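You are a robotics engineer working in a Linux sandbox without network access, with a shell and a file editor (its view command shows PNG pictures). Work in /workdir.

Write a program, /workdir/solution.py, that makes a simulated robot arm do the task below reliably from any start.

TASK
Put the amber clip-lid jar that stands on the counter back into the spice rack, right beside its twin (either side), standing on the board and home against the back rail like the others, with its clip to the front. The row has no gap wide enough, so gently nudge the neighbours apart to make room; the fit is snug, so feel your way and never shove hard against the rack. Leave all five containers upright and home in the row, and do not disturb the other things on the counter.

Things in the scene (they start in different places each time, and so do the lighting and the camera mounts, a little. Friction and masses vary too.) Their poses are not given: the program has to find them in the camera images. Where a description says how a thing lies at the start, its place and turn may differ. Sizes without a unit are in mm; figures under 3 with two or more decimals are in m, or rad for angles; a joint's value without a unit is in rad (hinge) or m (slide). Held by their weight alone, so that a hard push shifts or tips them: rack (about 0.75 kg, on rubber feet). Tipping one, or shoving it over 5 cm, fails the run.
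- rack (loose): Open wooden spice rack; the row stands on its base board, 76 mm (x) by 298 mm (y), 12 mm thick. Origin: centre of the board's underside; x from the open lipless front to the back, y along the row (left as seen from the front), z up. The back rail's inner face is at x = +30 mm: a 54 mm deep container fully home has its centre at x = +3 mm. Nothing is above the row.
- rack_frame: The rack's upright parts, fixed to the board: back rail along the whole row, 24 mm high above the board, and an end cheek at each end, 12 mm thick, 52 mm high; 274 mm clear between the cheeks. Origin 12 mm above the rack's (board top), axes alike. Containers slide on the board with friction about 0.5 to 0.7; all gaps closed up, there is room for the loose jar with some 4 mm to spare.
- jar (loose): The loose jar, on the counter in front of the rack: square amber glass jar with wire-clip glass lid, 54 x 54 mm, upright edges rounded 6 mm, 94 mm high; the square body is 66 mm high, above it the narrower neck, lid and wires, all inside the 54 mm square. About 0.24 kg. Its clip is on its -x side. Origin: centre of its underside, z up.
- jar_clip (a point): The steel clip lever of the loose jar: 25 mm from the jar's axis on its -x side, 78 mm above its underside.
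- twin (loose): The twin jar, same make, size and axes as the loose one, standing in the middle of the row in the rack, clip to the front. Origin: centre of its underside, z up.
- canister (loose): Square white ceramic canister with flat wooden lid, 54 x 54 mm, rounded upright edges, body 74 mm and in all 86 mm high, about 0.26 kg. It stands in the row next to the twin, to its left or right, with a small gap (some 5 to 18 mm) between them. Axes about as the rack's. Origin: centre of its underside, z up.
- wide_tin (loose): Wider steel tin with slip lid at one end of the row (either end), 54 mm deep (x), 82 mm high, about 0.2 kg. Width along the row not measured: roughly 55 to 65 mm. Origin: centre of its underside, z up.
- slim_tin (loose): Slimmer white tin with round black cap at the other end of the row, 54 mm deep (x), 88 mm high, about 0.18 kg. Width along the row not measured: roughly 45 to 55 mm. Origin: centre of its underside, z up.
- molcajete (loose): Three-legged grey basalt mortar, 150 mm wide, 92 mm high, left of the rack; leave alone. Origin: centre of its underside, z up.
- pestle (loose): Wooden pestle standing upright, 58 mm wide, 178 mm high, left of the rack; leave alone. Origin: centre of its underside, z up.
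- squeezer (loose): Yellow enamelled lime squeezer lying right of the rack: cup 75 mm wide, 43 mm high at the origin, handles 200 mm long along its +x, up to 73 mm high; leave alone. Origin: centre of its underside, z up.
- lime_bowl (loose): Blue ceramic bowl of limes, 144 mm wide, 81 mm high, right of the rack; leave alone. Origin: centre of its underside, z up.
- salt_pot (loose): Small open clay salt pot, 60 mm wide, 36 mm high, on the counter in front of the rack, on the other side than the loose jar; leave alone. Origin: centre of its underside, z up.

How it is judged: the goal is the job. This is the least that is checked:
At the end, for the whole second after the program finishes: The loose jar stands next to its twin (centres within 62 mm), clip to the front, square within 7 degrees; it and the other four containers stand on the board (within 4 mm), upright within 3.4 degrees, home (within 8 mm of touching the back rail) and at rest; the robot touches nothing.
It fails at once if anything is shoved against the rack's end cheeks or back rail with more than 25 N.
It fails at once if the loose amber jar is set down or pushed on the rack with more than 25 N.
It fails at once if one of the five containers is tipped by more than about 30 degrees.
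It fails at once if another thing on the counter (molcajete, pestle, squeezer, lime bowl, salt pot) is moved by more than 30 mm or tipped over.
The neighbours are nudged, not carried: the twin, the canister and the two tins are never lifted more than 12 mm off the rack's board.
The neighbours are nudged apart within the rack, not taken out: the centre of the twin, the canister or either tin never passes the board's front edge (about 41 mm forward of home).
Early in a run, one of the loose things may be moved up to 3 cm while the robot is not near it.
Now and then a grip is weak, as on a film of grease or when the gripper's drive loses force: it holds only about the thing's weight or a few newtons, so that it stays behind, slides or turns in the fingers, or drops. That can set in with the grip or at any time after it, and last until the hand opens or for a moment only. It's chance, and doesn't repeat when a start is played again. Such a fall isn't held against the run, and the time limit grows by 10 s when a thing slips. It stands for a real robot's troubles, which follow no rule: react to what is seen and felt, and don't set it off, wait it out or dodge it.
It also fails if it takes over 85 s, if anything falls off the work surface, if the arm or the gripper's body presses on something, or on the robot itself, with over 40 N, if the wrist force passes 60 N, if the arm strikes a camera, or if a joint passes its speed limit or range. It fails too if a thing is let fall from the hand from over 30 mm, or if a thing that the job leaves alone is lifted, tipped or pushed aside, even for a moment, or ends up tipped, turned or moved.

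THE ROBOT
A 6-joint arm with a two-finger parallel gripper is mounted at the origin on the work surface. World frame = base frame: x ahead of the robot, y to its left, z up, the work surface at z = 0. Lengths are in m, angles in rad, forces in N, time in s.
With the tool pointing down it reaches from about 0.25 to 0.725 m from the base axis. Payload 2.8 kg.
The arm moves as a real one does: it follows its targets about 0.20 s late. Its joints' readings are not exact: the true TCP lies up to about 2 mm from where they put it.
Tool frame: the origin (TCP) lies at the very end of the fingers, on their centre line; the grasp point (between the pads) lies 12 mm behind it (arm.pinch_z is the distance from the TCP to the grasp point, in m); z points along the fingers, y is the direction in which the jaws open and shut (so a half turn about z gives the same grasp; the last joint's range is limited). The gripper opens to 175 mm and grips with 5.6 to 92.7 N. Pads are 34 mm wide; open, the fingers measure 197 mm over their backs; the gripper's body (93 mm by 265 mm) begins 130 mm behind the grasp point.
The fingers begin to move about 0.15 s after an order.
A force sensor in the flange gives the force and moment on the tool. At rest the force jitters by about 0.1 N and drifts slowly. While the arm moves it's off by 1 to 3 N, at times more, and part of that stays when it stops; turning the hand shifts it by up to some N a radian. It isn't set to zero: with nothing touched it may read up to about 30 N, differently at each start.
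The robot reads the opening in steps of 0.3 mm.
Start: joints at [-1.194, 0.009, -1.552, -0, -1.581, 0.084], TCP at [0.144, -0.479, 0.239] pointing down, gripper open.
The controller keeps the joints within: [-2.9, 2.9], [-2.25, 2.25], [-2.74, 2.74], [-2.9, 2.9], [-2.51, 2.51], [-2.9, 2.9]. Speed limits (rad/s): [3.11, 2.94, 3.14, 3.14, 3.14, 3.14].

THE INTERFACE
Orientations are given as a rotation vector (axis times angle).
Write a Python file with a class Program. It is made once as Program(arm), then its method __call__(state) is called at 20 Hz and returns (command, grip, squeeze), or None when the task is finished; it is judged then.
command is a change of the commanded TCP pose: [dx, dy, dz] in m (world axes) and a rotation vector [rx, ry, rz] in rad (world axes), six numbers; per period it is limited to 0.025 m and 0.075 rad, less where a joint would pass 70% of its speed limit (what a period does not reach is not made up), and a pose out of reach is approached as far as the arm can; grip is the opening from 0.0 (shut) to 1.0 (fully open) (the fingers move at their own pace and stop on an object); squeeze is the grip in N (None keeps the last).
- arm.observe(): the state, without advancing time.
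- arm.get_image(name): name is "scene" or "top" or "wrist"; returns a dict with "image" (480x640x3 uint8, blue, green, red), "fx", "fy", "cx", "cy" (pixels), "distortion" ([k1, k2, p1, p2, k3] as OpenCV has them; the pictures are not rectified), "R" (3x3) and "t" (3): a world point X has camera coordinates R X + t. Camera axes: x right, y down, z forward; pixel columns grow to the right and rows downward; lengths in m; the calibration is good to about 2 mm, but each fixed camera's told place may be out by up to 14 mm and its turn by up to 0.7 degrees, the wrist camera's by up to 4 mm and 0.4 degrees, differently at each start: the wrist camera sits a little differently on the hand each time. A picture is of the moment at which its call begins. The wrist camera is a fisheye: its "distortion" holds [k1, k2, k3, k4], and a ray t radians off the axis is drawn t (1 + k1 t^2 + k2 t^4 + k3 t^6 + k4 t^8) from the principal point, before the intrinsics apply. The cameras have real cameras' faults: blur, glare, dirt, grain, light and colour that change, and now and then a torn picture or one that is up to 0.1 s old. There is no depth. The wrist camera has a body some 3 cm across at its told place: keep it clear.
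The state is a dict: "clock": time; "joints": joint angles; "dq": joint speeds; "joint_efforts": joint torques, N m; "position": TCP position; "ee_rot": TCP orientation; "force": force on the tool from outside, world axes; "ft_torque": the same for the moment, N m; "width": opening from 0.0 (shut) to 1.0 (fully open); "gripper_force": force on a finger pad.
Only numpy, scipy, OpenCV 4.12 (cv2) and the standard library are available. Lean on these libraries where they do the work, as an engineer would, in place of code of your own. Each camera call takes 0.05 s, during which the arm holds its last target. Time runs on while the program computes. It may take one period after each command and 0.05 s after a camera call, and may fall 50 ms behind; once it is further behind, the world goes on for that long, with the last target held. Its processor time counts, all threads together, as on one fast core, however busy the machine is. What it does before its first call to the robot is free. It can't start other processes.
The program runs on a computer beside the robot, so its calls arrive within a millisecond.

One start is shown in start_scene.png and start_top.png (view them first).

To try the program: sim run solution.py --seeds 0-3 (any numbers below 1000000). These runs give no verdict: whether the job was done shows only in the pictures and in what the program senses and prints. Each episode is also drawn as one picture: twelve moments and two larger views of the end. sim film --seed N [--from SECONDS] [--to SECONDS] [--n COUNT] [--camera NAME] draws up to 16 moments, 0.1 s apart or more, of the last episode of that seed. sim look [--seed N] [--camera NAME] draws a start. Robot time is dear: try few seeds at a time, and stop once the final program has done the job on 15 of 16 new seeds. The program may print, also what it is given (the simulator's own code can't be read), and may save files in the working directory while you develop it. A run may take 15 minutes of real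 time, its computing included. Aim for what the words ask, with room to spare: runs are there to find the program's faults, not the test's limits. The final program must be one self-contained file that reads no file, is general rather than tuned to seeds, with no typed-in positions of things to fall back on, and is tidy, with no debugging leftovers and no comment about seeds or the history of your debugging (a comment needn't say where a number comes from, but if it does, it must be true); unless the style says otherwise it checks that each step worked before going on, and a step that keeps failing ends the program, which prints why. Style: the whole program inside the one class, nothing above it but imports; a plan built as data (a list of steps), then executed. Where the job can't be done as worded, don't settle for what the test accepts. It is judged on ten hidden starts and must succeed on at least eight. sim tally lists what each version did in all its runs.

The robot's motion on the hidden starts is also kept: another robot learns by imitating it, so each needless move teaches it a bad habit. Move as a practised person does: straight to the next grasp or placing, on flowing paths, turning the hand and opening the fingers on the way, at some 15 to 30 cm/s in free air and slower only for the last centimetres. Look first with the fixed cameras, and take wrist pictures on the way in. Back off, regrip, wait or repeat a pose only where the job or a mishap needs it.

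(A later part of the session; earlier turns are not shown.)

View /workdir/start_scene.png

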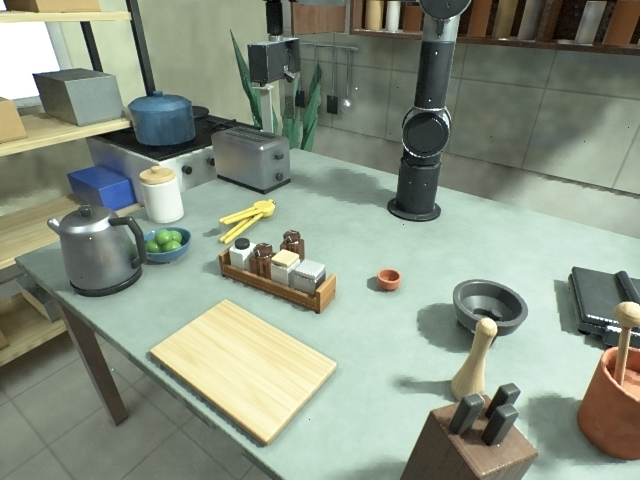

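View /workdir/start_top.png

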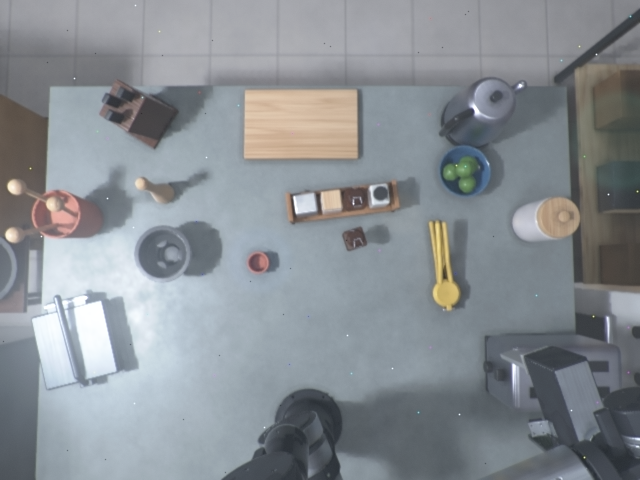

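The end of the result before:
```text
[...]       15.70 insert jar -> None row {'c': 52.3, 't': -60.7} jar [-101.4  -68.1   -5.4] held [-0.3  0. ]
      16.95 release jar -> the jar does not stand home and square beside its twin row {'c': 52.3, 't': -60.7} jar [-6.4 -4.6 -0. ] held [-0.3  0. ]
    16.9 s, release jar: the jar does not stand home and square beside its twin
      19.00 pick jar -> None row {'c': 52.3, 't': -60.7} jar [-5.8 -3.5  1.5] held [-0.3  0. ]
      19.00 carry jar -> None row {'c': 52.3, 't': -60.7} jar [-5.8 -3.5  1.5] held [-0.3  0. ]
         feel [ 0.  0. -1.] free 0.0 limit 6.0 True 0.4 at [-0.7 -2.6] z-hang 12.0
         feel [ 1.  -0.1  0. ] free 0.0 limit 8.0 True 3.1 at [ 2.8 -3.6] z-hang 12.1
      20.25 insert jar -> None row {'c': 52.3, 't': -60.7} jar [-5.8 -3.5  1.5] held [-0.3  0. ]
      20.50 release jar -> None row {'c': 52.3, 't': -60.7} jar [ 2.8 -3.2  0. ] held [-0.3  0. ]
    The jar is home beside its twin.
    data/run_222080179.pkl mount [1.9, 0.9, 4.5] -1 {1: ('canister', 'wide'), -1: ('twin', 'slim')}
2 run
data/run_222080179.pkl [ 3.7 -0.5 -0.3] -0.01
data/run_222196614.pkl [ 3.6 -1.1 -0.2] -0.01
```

```bash
cd /workdir && cat -n solution.py | sed -n 1,420p
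```

```bash
cd /workdir && cat -n solution.py | sed -n '421,$p'; sim tally
```

```text
     1	from collections import deque
     2	
     3	import cv2
     4	import numpy as np
     5	from scipy.ndimage import gaussian_filter1d
     6	from scipy.spatial.transform import Rotation
     7	
     8	
     9	class Program:
    10	    """Puts the loose jar back into the spice rack, between its twin and the canister.
    11	
    12	    The fingers straddle the row, front and back. They slide the twin and the canister apart along
    13	    the board until each side is felt to close up against its cheek. Then the jar is fetched, led
    14	    into the gap from the front, eased home against the rail and set down.
    15	
    16	    A pose is (x, y, yaw); a hand pose is (x, y, z, yaw), with the fingers pointing down.
    17	    """
    18	
    19	    PERIOD = 0.05
    20	    STROKE = 0.175          # the gripper's full opening
    21	    BOARD = 0.012           # top of the rack's board above the counter
    22	    HOME = 0.003            # rack x of a container that touches the rail
    23	    SIZE = 0.054            # side of the jars and the canister
    24	    CLEAR = 0.137           # rack y of a cheek's inner face
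    25	    TIN_WIDTHS = {"wide": (0.055, 0.065), "slim": (0.045, 0.055)}
    26	    SPARE = 0.004           # room left in the full row
    27	    HOLD = 0.038            # finger tips above the underside of what they hold
    28	    ABOVE = 0.130           # height at which the finger tips clear the row
    29	    MOUTH = -0.072          # rack x at which the held jar lines up with the gap
    30	    WIDE, NARROW = 0.100, 0.072     # openings: on the way in, and around a container
    31	    TOUCH, LIGHT, FIRM = 5.6, 10.0, 35.0    # grips: while closing, for work on the board, for carrying
    32	    REACH = np.array([0.48, 0, 0])  # middle of the arm's reach, about which the top picture is searched
    33	    DOWN = np.array([0, 0, -1.0])
    34	    ANY_TURN = (0.008, 0.008, np.pi / 4)    # search span for a square of unknown turn
    35	    BUMP = "the hand bumped into something"
    36	    TRIES = 4
    37	    WARM, BRIGHT, ANY, WIRE = range(4)      # kinds of model line: redder inside, brighter inside, any edge, thin wire
    38	
    39	    def __init__(self, arm):
    40	        self.arm = arm
    41	        self.state = self.cmd = self.tare = None
    42	        self.opening, self.squeeze = self.STROKE, self.LIGHT
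    43	        self.rack = self.jar = None
    44	        self.clutter = []           # small things on the counter, such as the salt pot
    45	        self.row = {}               # rack y of the twin and the canister
    46	        self.ends = {}              # for each end of the row (+1 left, -1 right): its neighbour and its tin
    47	        self.side = -1              # the end of the row towards which the wrist camera is turned
    48	        self.mount = None           # the hand's place and x axis in the wrist camera's frame
    49	        self.mount_errors = []      # measurements of the wrist camera's offset from its told place
    50	        self.rack_doubt = 0.055     # how far the rack may be from where it is thought to be
    51	        self.held = None            # the jar's pose in the hand's frame
    52	        self.hang = self.HOLD       # the jar's underside below the finger tips
    53	        self.retrying = False       # whether the current step has failed before
    54	        self.models = self.build_models()
    55	        # Each step: name, action, arguments, and the step to resume from if its check fails.
    56	        self.plan = [
    57	            ("survey", self.survey, (), "survey"),
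    58	            ("nudge first neighbour", self.nudge, (1,), "nudge first neighbour"),
    59	            ("nudge second neighbour", self.nudge, (-1,), "nudge second neighbour"),
    60	            ("check gap", self.check_gap, (), "nudge first neighbour"),
    61	            ("pick jar", self.pick, (), "pick jar"),
    62	            ("carry jar", self.carry, (), "pick jar"),
    63	            ("insert jar", self.insert, (), "nudge first neighbour"),
    64	            ("release jar", self.release, (), "pick jar"),
    65	        ]
    66	        self.run = self.execute()
    67	
    68	    def __call__(self, state):
    69	        self.state = state
    70	        if self.cmd is None:
    71	            self.cmd = self.hand()
    72	        target = next(self.run, None)
    73	        if target is None:
    74	            return None
    75	        step = target - self.cmd
    76	        # Steps are kept small enough for every joint, as the controller would drop what it cannot reach.
    77	        swing = (self.cmd[0] * step[1] - self.cmd[1] * step[0]) / (self.cmd[:2] @ self.cmd[:2])
    78	        step /= max(1.0, np.linalg.norm(step[:3]) / 0.018, abs(step[3]) / 0.074, abs(step[3] - swing) / 0.095)
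    79	        self.cmd = self.cmd + step
    80	        return np.r_[step[:3], 0, 0, step[3]], self.opening / self.STROKE, self.squeeze
    81	
    82	    def execute(self):
    83	        """Works through the plan. A step yields hand targets and returns None, or what went wrong."""
    84	        names = [step[0] for step in self.plan]
    85	        failures = dict.fromkeys(names, 0)
    86	        index = 0
    87	        while index < len(self.plan):
    88	            name, action, args, resume = self.plan[index]
    89	            self.retrying = failures[name] > 0
    90	            trouble = yield from action(*args)
    91	            if trouble is None:
    92	                index += 1
    93	                continue
    94	            failures[name] += 1
    95	            print(f"{self.state['clock']:.1f} s, {name}: {trouble}")
    96	            if failures[name] >= self.TRIES:
    97	                print(f"Stopping: '{name}' keeps failing.")
    98	                break
    99	            index = names.index(resume)
   100	        else:
   101	            print("The jar is home beside its twin.")
   102	        yield from self.withdraw()
   103	
   104	    # ------------------------------------------------------------------ steps
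   105	
   106	    def survey(self):
   107	        """Finds the rack, the order of its row, the jar and the salt pot with the fixed cameras."""
   108	        yield self.cmd
   109	        self.picture("wrist")
   110	        frames = [self.picture("top") for _ in range(3)]
   111	        pic = dict(frames[0], image=np.median([f["image"] for f in frames], axis=0))
   112	        self.rack = self.find_rack(pic)
   113	        if self.rack is None:
   114	            return "the rack is not to be seen"
   115	        if not self.read_row(pic):
   116	            return "the row cannot be made out"
   117	        scene = self.picture("scene")
   118	        shift = (self.fit(scene, "rack", self.rack, 0, (0.04, 0.04, 0.03))[0] - self.rack) * (1, 1, 0)
   119	        spots = self.warm_spots(pic, self.REACH, (0.28, 0.46))
   120	        amber = [self.amber_share(scene, spot + shift) for spot in spots]
   121	        rated = []
   122	        for index in np.argsort(amber)[::-1][:4]:
   123	            body, square = self.fit(pic, "body", spots[index], 0, self.ANY_TURN)
   124	            pose, score = self.find_clip(pic, body)
   125	            round_ = self.fit(pic, "pot", spots[index], 0, (0.008, 0.008, 0))[1]
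   126	            rated.append((score + square - round_ + 0.4 * amber[index], pose))
   127	        rating, self.jar = max(rated, key=lambda r: r[0], default=(0, None))
   128	        if rating < 0.38:
   129	            return "nothing on the counter looks like the jar"
   130	        self.clutter = [spot for spot in spots if np.linalg.norm((spot - self.jar)[:2]) > 0.05]
   131	        self.choose_grasp(via_row=True)
   132	
   133	    def nudge(self, order):
   134	        """Slides a neighbour, and the tin beyond it, along the board until they stop at the cheek."""
   135	        end = order * self.side
   136	        name, tin = self.ends[end]
   137	        grip_pose = lambda: self.to_world(self.rack, (self.HOME - 0.0005, self.row[name], self.side * np.pi / 2))
   138	        z = self.BOARD + self.HOLD
   139	        if order > 0 and self.held is not None or self.cmd[2] > self.ABOVE - 0.01:
   140	            trouble = yield from self.reach(grip_pose, z, self.look_at_rack)
   141	        else:
   142	            trouble = yield from self.glide(grip_pose, [(0, 0, z, 0, 0.17)], self.bump_watch())
   143	        if not trouble and not (yield from self.close(self.LIGHT)):
   144	            trouble = f"the fingers did not close on the {name}"
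   145	        if trouble:
   146	            yield from self.open()
   147	            yield from self.rise()
   148	            return trouble
   149	        self.locate(self.picture("wrist"), name)
   150	        start = end * self.row[name]
   151	        if order > 0:
   152	            near, far = (self.CLEAR - width - self.SIZE / 2 - start for width in self.TIN_WIDTHS[tin][::-1])
   153	        else:
   154	            rest = 2 * self.SIZE + self.SPARE + end * self.row[self.ends[-end][0]] - start
   155	            near, far = rest - 0.003, rest + 0.002
   156	        felt, travel = yield from self.feel(self.turn(self.rack[2])[:, 1] * end, near - 0.002, max(far, 0) + 0.003, sliding=True)
   157	        self.row[name] = end * (start + travel)
   158	        yield from self.open()
   159	        followed = any(self.locate(self.picture("wrist"), name) for _ in range(2))
   160	        moved = end * self.row[name] - start
   161	        if not followed and not (felt and self.retrying):
   162	            self.row[name] = end * (start + travel / 2)
   163	            self.rack_doubt = 0.03
   164	            yield from self.rise()
   165	            return f"the {name} stayed behind"
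   166	        if moved < (near - 0.003 if felt else travel - 0.002) and (order > 0 or not felt):
   167	            return f"the {name} has not closed up to the end of the row"
   168	
   169	    def check_gap(self):
   170	        """Checks the room that was made, allowing for the error in the canister's place."""
   171	        yield from ()
   172	        gap = abs(self.row["twin"] - self.row["canister"]) - self.SIZE
   173	        if gap < self.SIZE - 0.001:
   174	            return f"the gap is only {1000 * gap:.0f} mm"
   175	
   176	    def pick(self):
   177	        """Grasps the jar by its clip side and the opposite one."""
   178	        self.choose_grasp()
   179	        base = self.floor(self.jar)
   180	        trouble = yield from self.reach(lambda: self.jar + (0, 0, self.side * np.pi / 2), base + self.HOLD, self.look_at_jar)
   181	        if trouble:
   182	            yield from self.rise()
   183	            return trouble
   184	        if (yield from self.close(self.FIRM)):
   185	            self.hang = self.hand()[2] - base
   186	            self.held = np.array([0, 0, -self.side * np.pi / 2])
   187	            pose = self.look_in_hand()
   188	            if pose is None:
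   189	                pose = self.look_in_hand()
   190	            if pose is not None and abs(pose[0]) < 0.007:
   191	                self.held[0] = pose[0]
   192	                return None
   193	        yield from self.open()
   194	        return "the jar is not squarely between the fingers"
   195	
   196	    def carry(self):
   197	        """Brings the jar round to the front of the gap, clip towards the robot."""
   198	        if self.floor(self.jar):
   199	            return None
   200	        x, y, _ = self.to_local(self.rack, self.jar)
   201	        goal = self.gap_centre() - self.side * self.held[0]
   202	        lane = self.MOUTH - 0.025
   203	        corners = [(x, y)]
   204	        if x > lane and abs(y - goal) > 0.02:
   205	            corners.append((lane, np.clip(y, -0.195, 0.195)))
   206	        if x > lane - 0.03 and abs(y - goal) > 0.06:
   207	            corners.append((lane, goal + np.sign(y - goal) * 0.03))
   208	        corners = np.array(corners + [(self.MOUTH, goal)])
   209	        route = np.vstack([np.linspace(a, b, 20) for a, b in zip(corners, corners[1:])])
   210	        crowded = self.clearance(route) < 0.11
   211	        z = self.hang + (0.044 if crowded else self.BOARD + 0.007)
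   212	        run = np.r_[0, np.cumsum(np.linalg.norm(np.diff(corners, axis=0), axis=1))]
   213	        yaws = np.interp(run, run[[0, -1]], [self.cmd[3] - self.rack[2], self.side * np.pi / 2])
   214	        stops = [(*corner, z, yaw, 0.18) for corner, yaw in zip(corners, yaws)]
   215	        stops[0] = stops[0][:4] + (0.11 if crowded else 0.07,)
   216	        trouble = yield from self.glide(lambda: self.rack, stops, self.load_watch(lifting=True))
   217	        if trouble:
   218	            yield from self.put_down()
   219	        return trouble
   220	
   221	    def insert(self):
   222	        """Leads the jar into the gap, yielding sideways to the neighbours, down to the board and up to the rail."""
   223	        axes = self.turn(self.rack[2])
   224	        top = self.cmd[2]
   225	        hover = min(top, self.hang + self.BOARD + 0.0025)
   226	        watch, free = self.load_watch(lifting=False), []
   227	        while (x := self.to_local(self.rack, self.cmd[[0, 1, 3]])[0]) < self.HOME - 0.0035:
   228	            if len(free) < 5:
   229	                free.append(self.state["force"])
   230	                self.tare = np.median(free, axis=0)
   231	            force = self.force() @ axes
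   232	            trouble = "the jar jams on its way into the gap" if force[0] < -5.0 else watch() if x < -0.02 else None
   233	            if trouble:
   234	                yield self.hand()
   235	                yield from self.put_down()
   236	                return trouble
   237	            if x >= -0.02:
   238	                self.squeeze = self.LIGHT
   239	            if force[2] > 4.0:
   240	                top = hover = self.hand()[2] + 0.001
   241	            speed = np.interp(x, [-0.060, -0.054, -0.044, -0.036, -0.015, 0], [0.08, 0.04, 0.04, 0.07, 0.07, 0.025])
   242	            speed *= np.clip((5.0 - np.hypot(force[0], force[1])) / 3.0, 0.1, 1.0)
   243	            target = self.cmd + np.r_[axes @ (speed, self.give(force[1]), 0), 0] * self.PERIOD
   244	            target[2] = np.interp(x, [-0.036, -0.007], [top, hover])
   245	            target[3] += np.clip(self.rack[2] + self.side * np.pi / 2 - target[3], -0.01, 0.01)
   246	            yield target
   247	        yield from self.feel(self.DOWN, 0, 0.006, ease=0.0006, creep=0.007)
   248	        yield from self.wait(0.1)
   249	        yield from self.feel(axes[:, 0], 0, 0.008, ease=0)
   250	
   251	    def release(self):
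   252	        """Lets go and checks that the jar stands home, square and beside its twin."""
   253	        self.jar = self.jar_in_hand()
   254	        yield from self.open()
   255	        for _ in range(3):
   256	            pose, score = self.fit(self.picture("wrist"), "wires", self.jar, self.BOARD, (0.005, 0.008, 0.15))
   257	            x, y, yaw = self.to_local(self.rack, pose)
   258	            if score > 0.2 and x > self.HOME - 0.004 and abs(yaw) < 0.1 and abs(y - self.row["twin"]) < 0.061:
   259	                return None
   260	        return "the jar does not stand home and square beside its twin"
   261	
   262	    def withdraw(self):
   263	        if self.cmd[2] < self.ABOVE:
   264	            yield from self.rise()
   265	            yield from self.wait(0.2)
   266	
   267	    # ------------------------------------------------------------------ moves
   268	
   269	    def glide(self, frame, stops, watch=None):
   270	        """One flowing move through stops (x, y, z, yaw, speed), given in a frame whose estimate may change meanwhile."""
   271	        anchor = frame().copy()
   272	        x, y, yaw = self.to_local(anchor, self.cmd[[0, 1, 3]])
   273	        stops = np.array([(x, y, self.cmd[2], yaw, 1.0)] + list(stops))
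   274	        legs = np.diff(stops[:, :4], axis=0)
   275	        spans = np.maximum(np.linalg.norm(legs[:, :3], axis=1) / stops[1:, 4], np.abs(legs[:, 3]) / 1.25)
   276	        knots = np.r_[0, np.cumsum(spans + 1e-6)]
   277	        times = np.arange(-0.18, knots[-1] + 0.19, 0.01)
   278	        path = [gaussian_filter1d(np.interp(times, knots, c), 9, mode="nearest", truncate=2) for c in stops.T[:4]]
   279	        t, clock, behind = times[0], self.state["clock"] - self.PERIOD, False
   280	        while True:
   281	            dt, clock = min(self.state["clock"] - clock, 2 * self.PERIOD), self.state["clock"]
   282	            error = frame() - anchor
   283	            lag = np.linalg.norm(error * (1, 1, 0.08))
   284	            anchor += error * min(6 * dt, 0.1 * dt / (lag + 1e-9))
   285	            # Near things, the path waits for a large correction of the aim to be made.
   286	            pace = np.clip(1.5 - lag / 0.012, 0, 1) if self.cmd[2] < self.ABOVE + 0.02 else 1
   287	            t += pace * (0.7 * self.PERIOD if behind else dt)
   288	            x, y, z, yaw = (np.interp(t, times, c) for c in path)
   289	            x, y, yaw = self.to_world(anchor, (x, y, yaw))
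   290	            target = np.array([x, y, z, yaw])
   291	            yield target
   292	            behind = np.abs((target - self.cmd) * (1, 1, 1, 0.3)).max() > 0.003
   293	            trouble = watch() if watch else None
   294	            if trouble:
   295	                # The arm trails its target: halfway there it comes to rest without backing up.
   296	                yield self.hand() if trouble == self.BUMP else (self.hand() + self.cmd) / 2
   297	                return trouble
   298	            if t >= times[-1] and lag < 0.0008 and not behind:
   299	                return None
   300	
   301	    def reach(self, frame, z, look):
   302	        """Goes over a container and down around it, correcting the aim with wrist pictures on the way."""
   303	        x, y, yaw = self.to_local(frame(), self.cmd[[0, 1, 3]])
   304	        low, far, top = self.cmd[2] < self.ABOVE - 0.005, np.hypot(x, y), self.ABOVE + 0.035
   305	        part = lambda share, height, speed: (share * x, share * y, height, share * yaw, speed)
   306	        stops = [part(1, self.ABOVE, 0.24)] if low else []
   307	        if far > 0.35:
   308	            stops.append(part(0.7, max(self.cmd[2], top), 0.26))
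   309	        elif low and far > 0.05:
   310	            stops.append(part(0.75, top, 0.24))
   311	        stops += [part(0.025 / max(far, 0.125), top, 0.25), part(0, self.ABOVE - 0.005, 0.16), part(0, z + 0.012, 0.16), part(0, z, 0.08)]
   312	        bump, last, aimed = self.bump_watch(), self.state["clock"], False
   313	
   314	        def watch():
   315	            nonlocal last, aimed
   316	            now, height = self.state["clock"], self.hand()[2]
   317	            off = np.linalg.norm(self.hand()[:2] - frame()[:2])
   318	            if aimed and self.cmd[2] < top - 0.015:
   319	                self.opening = self.NARROW
   320	            elif not aimed and self.cmd[2] > self.ABOVE:
   321	                self.opening = self.WIDE
   322	            if off < 0.09 and height > self.ABOVE - 0.01 and now > last + (0.29 if aimed else 0.19):
   323	                last = now
   324	                aimed |= look()
   325	            if not aimed and self.cmd[2] < min(height - 0.01, self.ABOVE - 0.01):
   326	                return "the wrist camera does not find it"
   327	            return bump()
   328	
   329	        return (yield from self.glide(frame, stops, watch))
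   330	
   331	    def rise(self):
   332	        frame = self.cmd[[0, 1, 3]]
   333	        yield from self.glide(lambda: frame, [(0, 0, max(self.cmd[2], self.ABOVE + 0.02), 0, 0.2)])
   334	
   335	    def wait(self, seconds):
   336	        until = self.state["clock"] + seconds
   337	        while self.state["clock"] < until - 1e-3:
   338	            yield self.cmd
   339	
   340	    def close(self, squeeze):
   341	        """Closes the fingers lightly; tells whether they hold something of a container's depth."""
   342	        while np.linalg.norm(self.hand()[:3] - self.cmd[:3]) > 0.006 and np.abs(self.state["dq"]).max() > 0.02:
   343	            yield self.cmd
   344	        self.opening, self.squeeze = 0.0, self.TOUCH
   345	        yield from self.wait(0.15)
   346	        self.tare = self.state["force"].copy()
   347	        # The arm stops a little short of its target; without this it would go on to press the thing down.
   348	        yield np.r_[self.cmd[:2], max(self.cmd[2], self.hand()[2]), self.cmd[3]]
   349	        for _ in range(25):
   350	            width = self.width()
   351	            yield self.cmd + np.r_[self.give(self.force()), 0] * self.PERIOD
   352	            if width < self.SIZE + 0.003 and width - self.width() < 0.003:
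   353	                break
   354	        self.squeeze = squeeze
   355	        return abs(self.width() - self.SIZE) < 0.002
   356	
   357	    def open(self):
   358	        self.opening = self.NARROW
   359	        for _ in range(20):
   360	            yield self.cmd
   361	            if self.width() > self.NARROW - 0.008:
   362	                break
   363	
   364	    def feel(self, direction, free, limit, ease=0.0004, creep=0.010, sliding=False):
   365	        """Moves briskly for the free distance, creeps on until the resistance jumps, and eases off. Returns (felt, travel)."""
   366	        start, aside, pushes = self.cmd.copy(), np.zeros(3), []
   367	        felt, speed, sent, travel = False, 0.0, 0.0, 0.0
   368	        while travel < limit and sent < limit + 0.01:
   369	            force = self.force()
   370	            push = -force @ direction
   371	            across = force + push * direction
   372	            pushes.append(push)
   373	            # Friction to be expected: the tin's, and that of the held container on the board and along the rail.
   374	            load = max(0, 2.5 + across[2]) + np.linalg.norm(across[:2]) if sliding else np.linalg.norm(across) + 2.5
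   375	            excess = push - 3.4 - 0.7 * load
   376	            if travel > free - 0.002:
   377	                jump = push - np.median(pushes[-8:])
   378	                felt = excess > 0 or jump > 2.3 and (excess > -1.5 or not sliding)
   379	            else:
   380	                felt = excess > 1.5
   381	            if felt:
   382	                break
   383	            speed = min(speed + 0.02, np.clip(5 * (free - sent), creep, 0.07))
   384	            sent += speed * self.PERIOD
   385	            aside = np.clip(aside + self.give(across) * self.PERIOD, (-0.003, -0.003, -0.0005), (0.003, 0.003, 0.0008))
   386	            yield start + np.r_[direction * sent + aside, 0]
   387	            travel = (self.hand() - start)[:3] @ direction
   388	        yield start + np.r_[direction * (travel - ease) + aside, 0]
   389	        return felt, travel
   390	
   391	    def put_down(self):
   392	        """After a mishap, stands the jar on the board or clear of it on the counter, and lets go."""
   393	        self.squeeze = self.TOUCH
   394	        x, y, yaw = self.to_local(self.rack, self.cmd[[0, 1, 3]])
   395	        if self.MOUTH + 0.003 < x < -0.03 and abs(y) < self.CLEAR:
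   396	            out = self.MOUTH - 0.018
   397	            room = lambda dy: self.clearance(np.array([(out, y + dy)]))
   398	            dy = max((0, 0.04, -0.04, 0.08, -0.08), key=lambda dy: min(room(dy), 0.08))
   399	            yield from self.glide(lambda: self.rack, [(out, y + d, self.cmd[2], yaw, 0.06) for d in (0, dy)])
   400	        holding = lambda: abs(self.width() - self.SIZE) < 0.003
   401	        if holding():
   402	            yield from self.wait(0.25)
   403	        if holding():
   404	            # The jar may hang lower than it did, so the whole way down is felt for.
   405	            self.tare = self.state["force"].copy()
   406	            drop = self.cmd[2] - self.hang - self.floor(self.cmd[[0, 1, 3]])
   407	            yield from self.feel(self.DOWN, 0, drop + 0.001, ease=0.001, creep=0.015)
   408	        self.jar = self.jar_in_hand()
   409	        yield from self.open()
   410	
   411	    def bump_watch(self):
   412	        """Watches for a sudden force; the sensor's slow shift as the hand turns is ignored."""
   413	        recent = deque([self.state["force"]], maxlen=8)
   414	
   415	        def watch():
   416	            recent.append(self.state["force"])
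   417	            return self.BUMP if np.linalg.norm(recent[-1] - recent[0]) > 12 else None
   418	
   419	        return watch
   420
```

```text
   421	    def load_watch(self, lifting):
   422	        """Watches the grip by feel and by eye while the jar is carried, most closely as it leaves the counter."""
   423	        bump, began, doubts = self.bump_watch(), self.state["clock"], 0
   424	        last = began + 0.15
   425	
   426	        def watch():
   427	            nonlocal last, doubts
   428	            now = self.state["clock"]
   429	            if abs(self.width() - self.SIZE) > 0.002 or now > began + 0.3 and self.state["gripper_force"] < self.FIRM / 3:
   430	                return "the grip gave way"
   431	            if doubts or now > last + (0.09 if lifting and now < began + 0.7 else 0.24):
   432	                last = now
   433	                pose = self.look_in_hand()
   434	                shift = 0.002 if pose is None else abs(pose[0] - self.held[0])
   435	                doubts = doubts + (2 if shift > 0.0025 else 1) if shift > 0.0015 else 0
   436	            return "the jar slid in the fingers" if doubts > 1 else bump()
   437	
   438	        return watch
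   439	
   440	    @staticmethod
   441	    def give(force):
   442	        """The speed with which the hand yields to a force beyond the sensor's own error."""
   443	        return np.clip(0.002 * (force - np.clip(force, -1.5, 1.5)), -0.012, 0.012)
   444	
   445	    # ------------------------------------------------------------------ state and geometry
   446	
   447	    def hand(self):
   448	        return self.hand_pose(self.state["position"], Rotation.from_rotvec(self.state["ee_rot"]).apply((1, 0, 0)))
   449	
   450	    def hand_pose(self, position, x_axis):
   451	        yaw = np.arctan2(x_axis[1], x_axis[0])
   452	        return np.r_[position, yaw if self.cmd is None else self.cmd[3] + self.wrap(yaw - self.cmd[3])]
   453	
   454	    def width(self):
   455	        return self.state["width"] * self.STROKE
   456	
   457	    def force(self):
   458	        return self.state["force"] - self.tare
   459	
   460	    def jar_in_hand(self):
   461	        return self.to_world(self.hand()[[0, 1, 3]], self.held)
   462	
   463	    def gap_centre(self):
   464	        """Half the gap from the twin, whose wires place it more surely than its edges do the canister."""
   465	        apart = self.row["canister"] - self.row["twin"]
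   466	        full = 2 * self.SIZE + self.SPARE
   467	        return self.row["twin"] + np.sign(apart) * np.clip(abs(apart), full - 0.002, full + 0.001) / 2
   468	
   469	    def clearance(self, points):
   470	        """The least distance from points in the rack's frame to the centre of anything small on the counter."""
   471	        return min((np.linalg.norm(points - self.to_local(self.rack, c)[:2], axis=1).min() for c in self.clutter), default=1.0)
   472	
   473	    def floor(self, pose):
   474	        x, y, _ = self.to_local(self.rack, pose)
   475	        return self.BOARD if abs(x) < 0.038 and abs(y) < self.CLEAR else 0.0
   476	
   477	    def choose_grasp(self, via_row=False):
   478	        """Of the two grasps a half turn apart, takes the one within the last joint's range that needs the least turning."""
   479	        shoulder = np.arctan2(self.jar[1], self.jar[0]) + 0.08
   480	        options = []
   481	        for side in (1, -1):
   482	            wrist = self.wrap(self.jar[2] + side * np.pi / 2 - shoulder)
   483	            grasp, place = shoulder + wrist, self.rack[2] + side * np.pi / 2
   484	            # Before the nudging, the hand first turns to the row, which it meets as it will when placing the jar.
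   485	            before = abs(place - self.cmd[3]) + abs(grasp - place) if via_row else abs(grasp - self.cmd[3])
   486	            options.append((abs(wrist) > 2.7, before + abs(place - grasp), side, grasp - side * np.pi / 2))
   487	        self.side, self.jar[2] = min(options)[2:]
   488	
   489	    @staticmethod
   490	    def wrap(angle):
   491	        return (angle + np.pi) % (2 * np.pi) - np.pi
   492	
   493	    @staticmethod
   494	    def turn(yaw):
   495	        c, s = np.cos(yaw), np.sin(yaw)
   496	        return np.array([[c, -s, 0], [s, c, 0], [0, 0, 1.0]])
   497	
   498	    def to_world(self, frame, local):
   499	        return frame + self.turn(frame[2]) @ np.asarray(local, float)
   500	
   501	    def to_local(self, frame, pose):
   502	        return self.turn(-frame[2]) @ (pose - frame)
   503	
   504	    # ------------------------------------------------------------------ finding things
   505	
   506	    def find_rack(self, pic):
   507	        """Matches the rack's wooden outline over the whole reach of the arm."""
   508	        pitch = 0.003
   509	        warmth = self.warmth(self.overhead(pic, self.REACH, 0.05, (0.33, 0.5), pitch))
   510	        u, v = np.mgrid[-42:43, -60:61] * pitch
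   511	        best, pose = 0.4, None
   512	        for yaw in np.radians(np.arange(-36, 37, 3)):
   513	            x, y = u * np.cos(yaw) + v * np.sin(yaw), np.abs(v * np.cos(yaw) - u * np.sin(yaw))
   514	            wood = (np.abs(x) < 0.040) & (y < 0.151) & ~((x > -0.024) & (y > 0.065) & (y < 0.133))
   515	            _, score, _, at = cv2.minMaxLoc(cv2.matchTemplate(warmth, wood.astype(np.float32), cv2.TM_CCOEFF_NORMED))
   516	            if score > best:
   517	                best, pose = score, self.REACH + (*((np.add(at[::-1], (42, 60)) - np.array(warmth.shape) // 2) * pitch), yaw)
   518	        return None if pose is None else self.fit(pic, "rack", pose, 0, (0.01, 0.01, 0.05))[0]
   519	
   520	    def read_row(self, pic):
   521	        """Tells twin from canister by brightness, and the slim tin from the wide one by its black cap."""
   522	        pitch = 0.002
   523	        light = self.overhead(pic, self.to_world(self.rack, (self.HOME, 0, 0)), self.BOARD + 0.085, (0.034, 0.15), pitch).mean(2)
   524	        y = (np.arange(light.shape[1]) - light.shape[1] // 2) * pitch
   525	        profile = np.median(light[7:-7], axis=0)
   526	        bright = 1 if profile[np.abs(y - 0.033) < 0.02].mean() > profile[np.abs(y + 0.033) < 0.02].mean() else -1
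   527	        radius = np.hypot(*np.mgrid[-12:13, -12:13]) * pitch
   528	        cap = cv2.matchTemplate(light, (radius > 0.019).astype(np.float32), cv2.TM_CCOEFF_NORMED)[3:-3].max(0)
   529	        slim = max((1, -1), key=lambda end: cap[end * y[12:-12] > 0.085].max())
   530	        self.ends = {end: ("canister" if end == bright else "twin", "slim" if end == slim else "wide") for end in (1, -1)}
   531	        pose, score = self.fit(pic, "canister", self.to_world(self.rack, (self.HOME, bright * 0.033, 0)), self.BOARD, (0.002, 0.026, 0))
   532	        self.row["canister"] = self.to_local(self.rack, pose)[1]
   533	        self.row["twin"] = self.row["canister"] - bright * (self.SIZE + 0.0115)
   534	        return score > 0.15
   535	
   536	    def warm_spots(self, pic, centre, half):
   537	        """The places of reddish patches of a jar's size outside the rack."""
   538	        pitch = 0.003
   539	        warmth = self.warmth(self.overhead(pic, centre, 0.05, half, pitch))
   540	        disc = (np.hypot(*np.mgrid[-15:16, -15:16]) * pitch < 0.030).astype(np.float32)
   541	        match = cv2.matchTemplate(warmth, disc, cv2.TM_CCOEFF_NORMED)
   542	        spots = []
   543	        for i, j in np.argwhere((match > 0.55) & (match == cv2.dilate(match, np.ones((15, 15))))) + 15:
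   544	            pose = self.to_world(centre, (*((np.array([i, j]) - np.array(warmth.shape) // 2) * pitch), 0))
   545	            x, y, _ = self.to_local(self.rack, pose)
   546	            if warmth[i - 7:i + 8, j - 7:j + 8].mean() > 0.025 and (x < -0.055 or abs(y) > 0.165):
   547	                spots.append(pose)
   548	        return spots
   549	
   550	    def amber_share(self, pic, pose):
   551	        """From 0 to 1, how surely a slanting view shows something dark and reddish at lid height over a place."""
   552	        colour = self.overhead(pic, pose, 0.075, (0.15, 0.15), 0.005)[27:34, 27:34]
   553	        return np.clip(np.median(np.minimum(self.warmth(colour) / 0.12, -colour.mean(2) / 0.25)), 0, 1)
   554	
   555	    def find_clip(self, pic, body):
   556	        """Of the four quarter turns of a fitted square body, takes the one that matches the wires. Returns (pose, score)."""
   557	        quarters = [self.fit(pic, "wires", body + (0, 0, k * np.pi / 2), 0, (0.002, 0.002, 0), 0.8) for k in range(4)]
   558	        if min(score for _, score in quarters) == 0:
   559	            return body, 0.0
   560	        return self.fit(pic, "jar", max(quarters, key=lambda f: f[1])[0], 0, (0.002, 0.002, 0.1))
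   561	
   562	    def look_at_rack(self):
   563	        """Updates the rack's pose and its row from above."""
   564	        pic = self.picture("wrist", calibrate=True)
   565	        doubt = self.rack_doubt
   566	        rack, score = self.fit(pic, "rack", self.rack, 0, (doubt, doubt, 2 * doubt))
   567	        self.rack_doubt = 0.012 if score > 0.4 else 0.055
   568	        if score > 0.4:
   569	            if self.held is None:
   570	                # What only the top camera has seen shares that camera's offset with the rack.
   571	                for pose in (self.jar, *self.clutter):
   572	                    pose[:2] += (rack - self.rack)[:2]
   573	            self.rack = rack
   574	            for name in self.row:
   575	                self.locate(pic, name, search=True)
   576	        return score > 0.4
   577	
   578	    def locate(self, pic, name, search=False):
   579	        """Updates the place of the twin or the canister in the row; tells whether it was seen.
   580	
   581	        The canister's edges are easily mistaken for each other, so it is searched for widely only if all are in view.
   582	        """
   583	        if name == "twin":
   584	            model, span, needed, good = "wires", 0.024, 0.7, 0.25
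   585	        else:
   586	            model, span, needed, good = ("canister", 0.024, 0.95, 0.4) if search else ("canister", 0.006, 0.6, 0.38)
   587	        guess = self.to_world(self.rack, (self.HOME, self.row[name], 0))
   588	        pose, score = self.fit(pic, model, guess, self.BOARD, (0.003, span, 0), needed)
   589	        if score > good:
   590	            self.row[name] = self.to_local(self.rack, pose)[1]
   591	        return score > good
   592	
   593	    def look_at_jar(self):
   594	        """Updates the jar's pose from a wrist picture, searching afresh if it is not where it was thought to be."""
   595	        pic = self.picture("wrist", calibrate=True)
   596	        if self.floor(self.jar):
   597	            pose, score = self.fit(pic, "wires", self.jar, self.BOARD, (0.012, 0.012, 0.2), 0.7)
   598	            if score > 0.25:
   599	                self.jar = pose
   600	                return True
   601	        body, score = self.fit(pic, "body", self.jar, 0, (0.005, 0.005, 0.15), 0.5)
   602	        if score < 0.55:
   603	            spots = self.warm_spots(pic, self.jar * (1, 1, 0), (0.13, 0.13))
   604	            nearest = min(spots, key=lambda s: np.linalg.norm((s - self.jar)[:2]), default=self.jar)
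   605	            body, score = self.fit(pic, "body", np.r_[nearest[:2], self.jar[2]], 0, self.ANY_TURN, 0.45)
   606	            if score < 0.45:
   607	                return False
   608	        pose, score = self.find_clip(pic, body)
   609	        if score < 0.42:
   610	            if np.linalg.norm((body - self.jar)[:2]) < 0.05:
   611	                self.jar[:2] = body[:2]
   612	            return False
   613	        self.jar = pose
   614	        self.choose_grasp()
   615	        return True
   616	
   617	    def look_in_hand(self):
   618	        """The jar's pose in the hand's frame, or None if it is not to be seen there."""
   619	        pic = self.picture("wrist")
   620	        hand = pic["hand"][[0, 1, 3]]
   621	        pose, score = self.fit(pic, "wires", self.to_world(hand, self.held), pic["hand"][2] - self.hang, (0.002, 0.008, 0))
   622	        return self.to_local(hand, pose) if score > 0.18 else None
   623	
   624	    # ------------------------------------------------------------------ pictures and model fitting
   625	
   626	    def picture(self, name, calibrate=False):
   627	        """Takes a picture. The wrist camera's told place is corrected by where it sees the finger pads."""
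   628	        raw = self.arm.get_image(name)
   629	        R, t = np.array(raw["R"]), np.array(raw["t"])
   630	        pic = {"image": raw["image"].astype(np.float32), "R": R, "eye": -R.T @ t, "boxes": [],
   631	               "K": np.array([[raw["fx"], 0, raw["cx"]], [0, raw["fy"], raw["cy"]], [0, 0, 1.0]]),
   632	               "D": np.array(raw["distortion"], float), "fisheye": name == "wrist"}
   633	        if name != "wrist":
   634	            return pic
   635	        # A late picture comes with the camera's pose of its own moment, so the hand's pose is taken from that.
   636	        if self.mount is None:
   637	            self.mount = R @ self.state["position"] + t, R @ self.turn(self.hand()[3])[:, 0]
   638	        hand = pic["hand"] = self.hand_pose(R.T @ (self.mount[0] - t), R.T @ self.mount[1])
   639	        frame, z = hand[[0, 1, 3]], hand[2]
   640	        pic["boxes"].append((self.to_world(frame, (-0.1, 0, 0)), 0.124, 0.3, z + 0.140, z + 0.141))
   641	        if calibrate and abs(self.width() - self.WIDE) < 0.001 and len(self.mount_errors) < 5:
   642	            rough, _ = self.fit(pic, "pads", frame, z, (0.007, 0.007, 0))
   643	            fits = [(*self.fit(pic, "pads", rough, z - dz, (0.002, 0.001, 0)), dz) for dz in np.linspace(-0.0045, 0.0045, 7)]
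   644	            pads, score, dz = max(fits, key=lambda f: f[1])
   645	            if score > 0.25:
   646	                self.mount_errors.append((*-self.to_local(frame, pads)[:2], dz))
   647	        if self.mount_errors:
   648	            pic["eye"] = pic["eye"] + self.turn(hand[3]) @ np.median(self.mount_errors, axis=0)
   649	        for s in (1, -1):
   650	            finger = self.to_world(frame, (0, s * (self.width() / 2 + 0.006), 0))
   651	            pic["boxes"].append((finger, 0.019, 0.007, z - 0.001, z + 0.15))
   652	        return pic
   653	
   654	    def overhead(self, pic, frame, z, half, pitch):
   655	        """The level plane at height z around a pose, as log colours relative to their median; rows run along x."""
   656	        rows, cols = (round(h / pitch) for h in half)
   657	        turn = self.turn(frame[2])
   658	        corner = np.r_[frame[:2], z] - turn @ (rows * pitch, cols * pitch, 0)
   659	        plane = pic["R"] @ np.column_stack([turn[:, 1] * pitch, turn[:, 0] * pitch, corner - pic["eye"]])
   660	        rectify = cv2.fisheye.initUndistortRectifyMap if pic["fisheye"] else cv2.initUndistortRectifyMap
   661	        maps = rectify(pic["K"], pic["D"], np.linalg.inv(plane), np.eye(3), (2 * cols + 1, 2 * rows + 1), cv2.CV_32FC1)
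   662	        image = cv2.remap(pic["image"], *maps, cv2.INTER_LINEAR, borderMode=cv2.BORDER_REPLICATE)
   663	        colour = np.log(cv2.GaussianBlur(image, (0, 0), 0.7) + 8)
   664	        return colour - np.median(colour[::3, ::3], axis=(0, 1))
   665	
   666	    @staticmethod
   667	    def warmth(colour):
   668	        return np.clip(colour @ np.float32([-0.5, -0.5, 1]), 0, 0.3)
   669	
   670	    def fit(self, pic, name, pose, base, span, needed=0.25):
   671	        """Fits a model standing at height base to a picture, coarse to fine, within span of a pose.
   672	
   673	        Returns (pose, score); the score is 0 if less than the needed share of the model is in view.
   674	        """
   675	        model, pose, span = self.models[name], np.array(pose, float), np.array(span, float)
   676	        facing = ((self.to_local(pose, pic["eye"])[:2] - model[:, :2]) * model[:, 4:6]).sum(1)
   677	        model = model[model[:, 3] * facing >= 0]
   678	        pixel = np.linalg.norm(pic["eye"] - np.r_[pose[:2], base + model[:, 2].mean()]) / pic["K"][0, 0]
   679	        gain = np.column_stack([model[:, 4:6], model[:, 0] * model[:, 5] - model[:, 1] * model[:, 4]])
   680	        scale = np.abs(gain).max(0)
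   681	        while True:
   682	            turn = self.turn(pose[2])
   683	            points = model[:, :3] @ turn.T + np.r_[pose[:2], base]
   684	            normals = model[:, 4:6] @ turn[:, :2].T
   685	            seen = ~self.hidden(pic, points + 0.001 * normals)
   686	            if seen.mean() < needed:
   687	                return pose, 0.0
   688	            extent = (2 * span * scale)[span > 0]
   689	            step = max(0.2 * pixel, (extent.prod() / 600) ** (1 / len(extent)))
   690	            pitch = max(0.325 * pixel, 0.25 * step)
   691	            n = int(((np.abs(gain) @ span).max() + 4 * pixel) / pitch) + 4
   692	            across = points[seen, None] + pitch * np.arange(-n, n + 1)[:, None] * normals[seen, None]
   693	            table = self.responses(self.sample(pic, across), model[seen, 6].astype(int))
   694	            axes = [np.linspace(-s, s, 2 * int(np.ceil(s * k / step)) + 1) for s, k in zip(span, scale)]
   695	            moves = np.stack(np.meshgrid(*axes), -1).reshape(-1, 3)
   696	            cols = np.float32(moves @ gain[seen].T / pitch + n)
   697	            rows = np.tile(np.arange(len(table), dtype=np.float32), (len(moves), 1))
   698	            scores = cv2.remap(table, cols, rows, cv2.INTER_LINEAR).mean(1)
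   699	            pose = self.to_world(pose, moves[scores.argmax()])
   700	            if step <= 0.2 * pixel:
   701	                return pose, float(scores.max())
   702	            span = np.minimum(span, 1.4 * step / scale)
   703	
   704	    def hidden(self, pic, points):
   705	        """Which points the camera cannot see for one of the gripper's boxes (pose, half x, half y, bottom, top)."""
   706	        out = np.zeros(len(points), bool)
   707	        for pose, hx, hy, bottom, top in pic["boxes"]:
   708	            turn = self.turn(pose[2])
   709	            eye, rays = (pic["eye"] - np.r_[pose[:2], 0]) @ turn, (points - pic["eye"]) @ turn + 1e-9
   710	            a, b = ((-hx, -hy, bottom) - eye) / rays, ((hx, hy, top) - eye) / rays
   711	            out |= np.minimum(a, b).max(1) < np.minimum(np.maximum(a, b).min(1), 1)
   712	        return out
   713	
   714	    @staticmethod
   715	    def sample(pic, points):
   716	        rays = (points.reshape(-1, 3) - pic["eye"]) @ pic["R"].T
   717	        if pic["fisheye"]:
   718	            pixels = cv2.fisheye.distortPoints((rays[:, :2] / rays[:, 2:])[None], pic["K"], pic["D"])
   719	        else:
   720	            pixels = cv2.projectPoints(rays, np.zeros(3), np.zeros(3), pic["K"], pic["D"])[0]
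   721	        pixels = np.float32(pixels.reshape(*points.shape[:2], 2))
   722	        return np.log(cv2.remap(pic["image"], pixels, None, cv2.INTER_LINEAR, borderMode=cv2.BORDER_REPLICATE) + 8)
   723	
   724	    @staticmethod
   725	    def responses(profiles, kinds):
   726	        """How much each place on each colour profile looks like its kind of line, at most 1."""
   727	        smooth = cv2.GaussianBlur(profiles, (13, 1), 2)
   728	        slope, light = np.gradient(smooth, axis=1), smooth.mean(2)
   729	        padded = np.pad(light, ((0, 0), (5, 5)), mode="edge")
   730	        flanks = np.stack([padded[:, :-10], padded[:, 10:]])
   731	        wire = np.maximum(light - flanks.max(0), 0) + 0.5 * np.maximum(flanks.min(0) - light, 0)
   732	        table = np.stack([slope @ np.float32([0.5, 0.5, -1]), -slope.mean(2), np.linalg.norm(slope, axis=2), wire])
   733	        table = table[kinds, np.arange(len(kinds))]
   734	        return np.float32(table / (np.abs(table).max(1) + np.array([0.01, 0.03, 0.03, 0.1])[kinds])[:, None])
   735	
   736	    def build_models(self):
   737	        """Line models of the things. A row is (x, y, z, when, normal x, normal y, kind).
   738	
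   739	        A line counts when its face is towards the camera (when = 1), turned away (-1), or always (0).
   740	        """
   741	
   742	        def line(a, b, kind, when=0, pitch=0.003, normal=None):
   743	            a, b = np.array(a), np.array(b)
   744	            n = round(np.linalg.norm(b - a) / pitch)
   745	            normal = normal or np.array([b[1] - a[1], a[0] - b[0]]) / np.linalg.norm((b - a)[:2])
   746	            return np.column_stack([np.linspace(a, b, 2 * n + 1)[1::2], np.tile([when, *normal, kind], (n, 1))])
   747	
   748	        def outline(a, b, top, pitch):
   749	            """The silhouette of an upright wooden face of the rack: its top edge, or its foot if the face shows."""
   750	            return [line((*a, z), (*b, z), self.WARM, when, pitch) for z, when in ((top, -1), (0.0, 1))]
   751	
   752	        def square(half, z, kind, when):
   753	            turns = [self.turn(k * np.pi / 2) for k in range(4)]
   754	            return [line(t @ (half, 0.006 - half, z), t @ (half, half - 0.006, z), kind, when) for t in turns]
   755	
   756	        cheek, jaw = self.BOARD + 0.052, self.WIDE / 2
   757	        rack = outline((-0.038, 0.13), (-0.038, -0.13), self.BOARD, 0.007)
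   758	        rack += outline((0.038, -0.13), (0.038, 0.13), self.BOARD + 0.024, 0.007)
   759	        wires = [line((-0.0043, -0.008, 0.0935), (-0.0043, 0.008, 0.0935), self.WIRE, pitch=0.0015)]
   760	        pads = []
   761	        for s in (1, -1):
   762	            rack += outline((s * 0.035, s * 0.149), (-s * 0.035, s * 0.149), cheek, 0.003)
   763	            rack += [line((s * 0.038, s * 0.138, cheek), (s * 0.038, s * 0.148, cheek), self.WARM),
   764	                     line((-s * 0.038, s * 0.148, cheek), (-s * 0.038, s * 0.138, cheek), self.WARM)]
   765	            wires += [line((-0.0043, s * 0.008, 0.0935), (-0.020, s * 0.0113, 0.090), self.WIRE, pitch=0.0015),
   766	                      line((0.018, 0, 0.0917), (0.025, s * 0.0088, 0.085), self.WIRE, pitch=0.002)]
   767	            slant = (0.707, 0.707 * s)
   768	            pads += [line((-0.014, s * (jaw + 0.001), 0), (0.014, s * (jaw + 0.001), 0), self.ANY, pitch=0.002),
   769	                     line((-0.016, s * (jaw + 0.001), 0.005), (-0.016, s * (jaw + 0.001), 0.055), self.ANY, normal=slant),
   770	                     line((0.016, s * jaw, 0.005), (0.016, s * jaw, 0.070), self.ANY, pitch=0.006, normal=slant),
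   771	                     line((0.017, s * (jaw + 0.0106), 0.005), (0.017, s * (jaw + 0.012), 0.070), self.ANY, pitch=0.004, normal=slant)]
   772	        body = square(0.0262, 0.061, self.WARM, -1) + square(0.026, 0.0, self.WARM, 1)
   773	        canister = square(0.0245, 0.086, self.ANY, -1) + square(0.0238, 0.086, self.BRIGHT, 1)
   774	        canister += square(0.024, 0.074, self.WARM, 1) + square(0.0262, 0.0, self.BRIGHT, 1)
   775	        rim = [self.turn(angle) @ (0.030, 0, 0.034) for angle in np.linspace(0, 2 * np.pi, 25)]
   776	        pot = [line(a, b, self.WARM, pitch=0.004) for a, b in zip(rim, rim[1:])]
   777	        models = {"pot": pot, "rack": rack, "wires": wires, "body": body, "jar": body + wires, "canister": canister, "pads": pads}
   778	        return {name: np.vstack(lines) for name, lines in models.items()}
versions 1-2: 14 runs
version 3, dev.py: 2 runs, on seeds 0-1; peak wrist force 22 N, highest fall 0 mm, largest shift of a thing to be left alone 0 mm
version 4, dev.py: 3 runs, on seeds 0,2-3; peak wrist force 8 N, highest fall 0 mm, largest shift of a thing to be left alone 0 mm
version 5, dev.py: 3 runs, on seeds 0,2-3; peak wrist force 12 N, highest fall 0 mm, largest shift of a thing to be left alone 0 mm
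version 6, dev.py: 4 runs, on seeds 4-7; peak wrist force 62 N, highest fall 0 mm, largest shift of a thing to be left alone 0 mm
version 7, dev.py: 4 runs, on seeds 4-5,8-9; peak wrist force 11 N, highest fall 0 mm, largest shift of a thing to be left alone 0 mm
version 8, probe2.py: 32 runs, on seeds 100-131; peak wrist force 0 N, highest fall 0 mm, largest shift of a thing to be left alone 0 mm
version 9, probe2.py: 16 runs, on seeds 105,111-112,123,125,130,132-141; peak wrist force 0 N, highest fall 0 mm, largest shift of a thing to be left alone 0 mm
version 10, dev.py: 6 runs, on seeds 103,107,112,123,130,137; peak wrist force 11 N, highest fall 0 mm, largest shift of a thing to be left alone 0 mm
version 11, inj_lift.py: 1 runs, on seeds 9; peak wrist force 22 N, highest fall 0 mm, largest shift of a thing to be left alone 0 mm
version 12, inj_mid.py: 2 runs, on seeds 7,112; peak wrist force 36 N, highest fall 33 mm, largest shift of a thing to be left alone 0 mm
version 13, inj_jam.py: 1 runs, on seeds 6; peak wrist force 15 N, highest fall 0 mm, largest shift of a thing to be left alone 0 mm
version 14, inj_mid.py: 2 runs, on seeds 112,122; peak wrist force 12 N, highest fall 33 mm, largest shift of a thing to be left alone 0 mm
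The program as it stands hasn't run.
```

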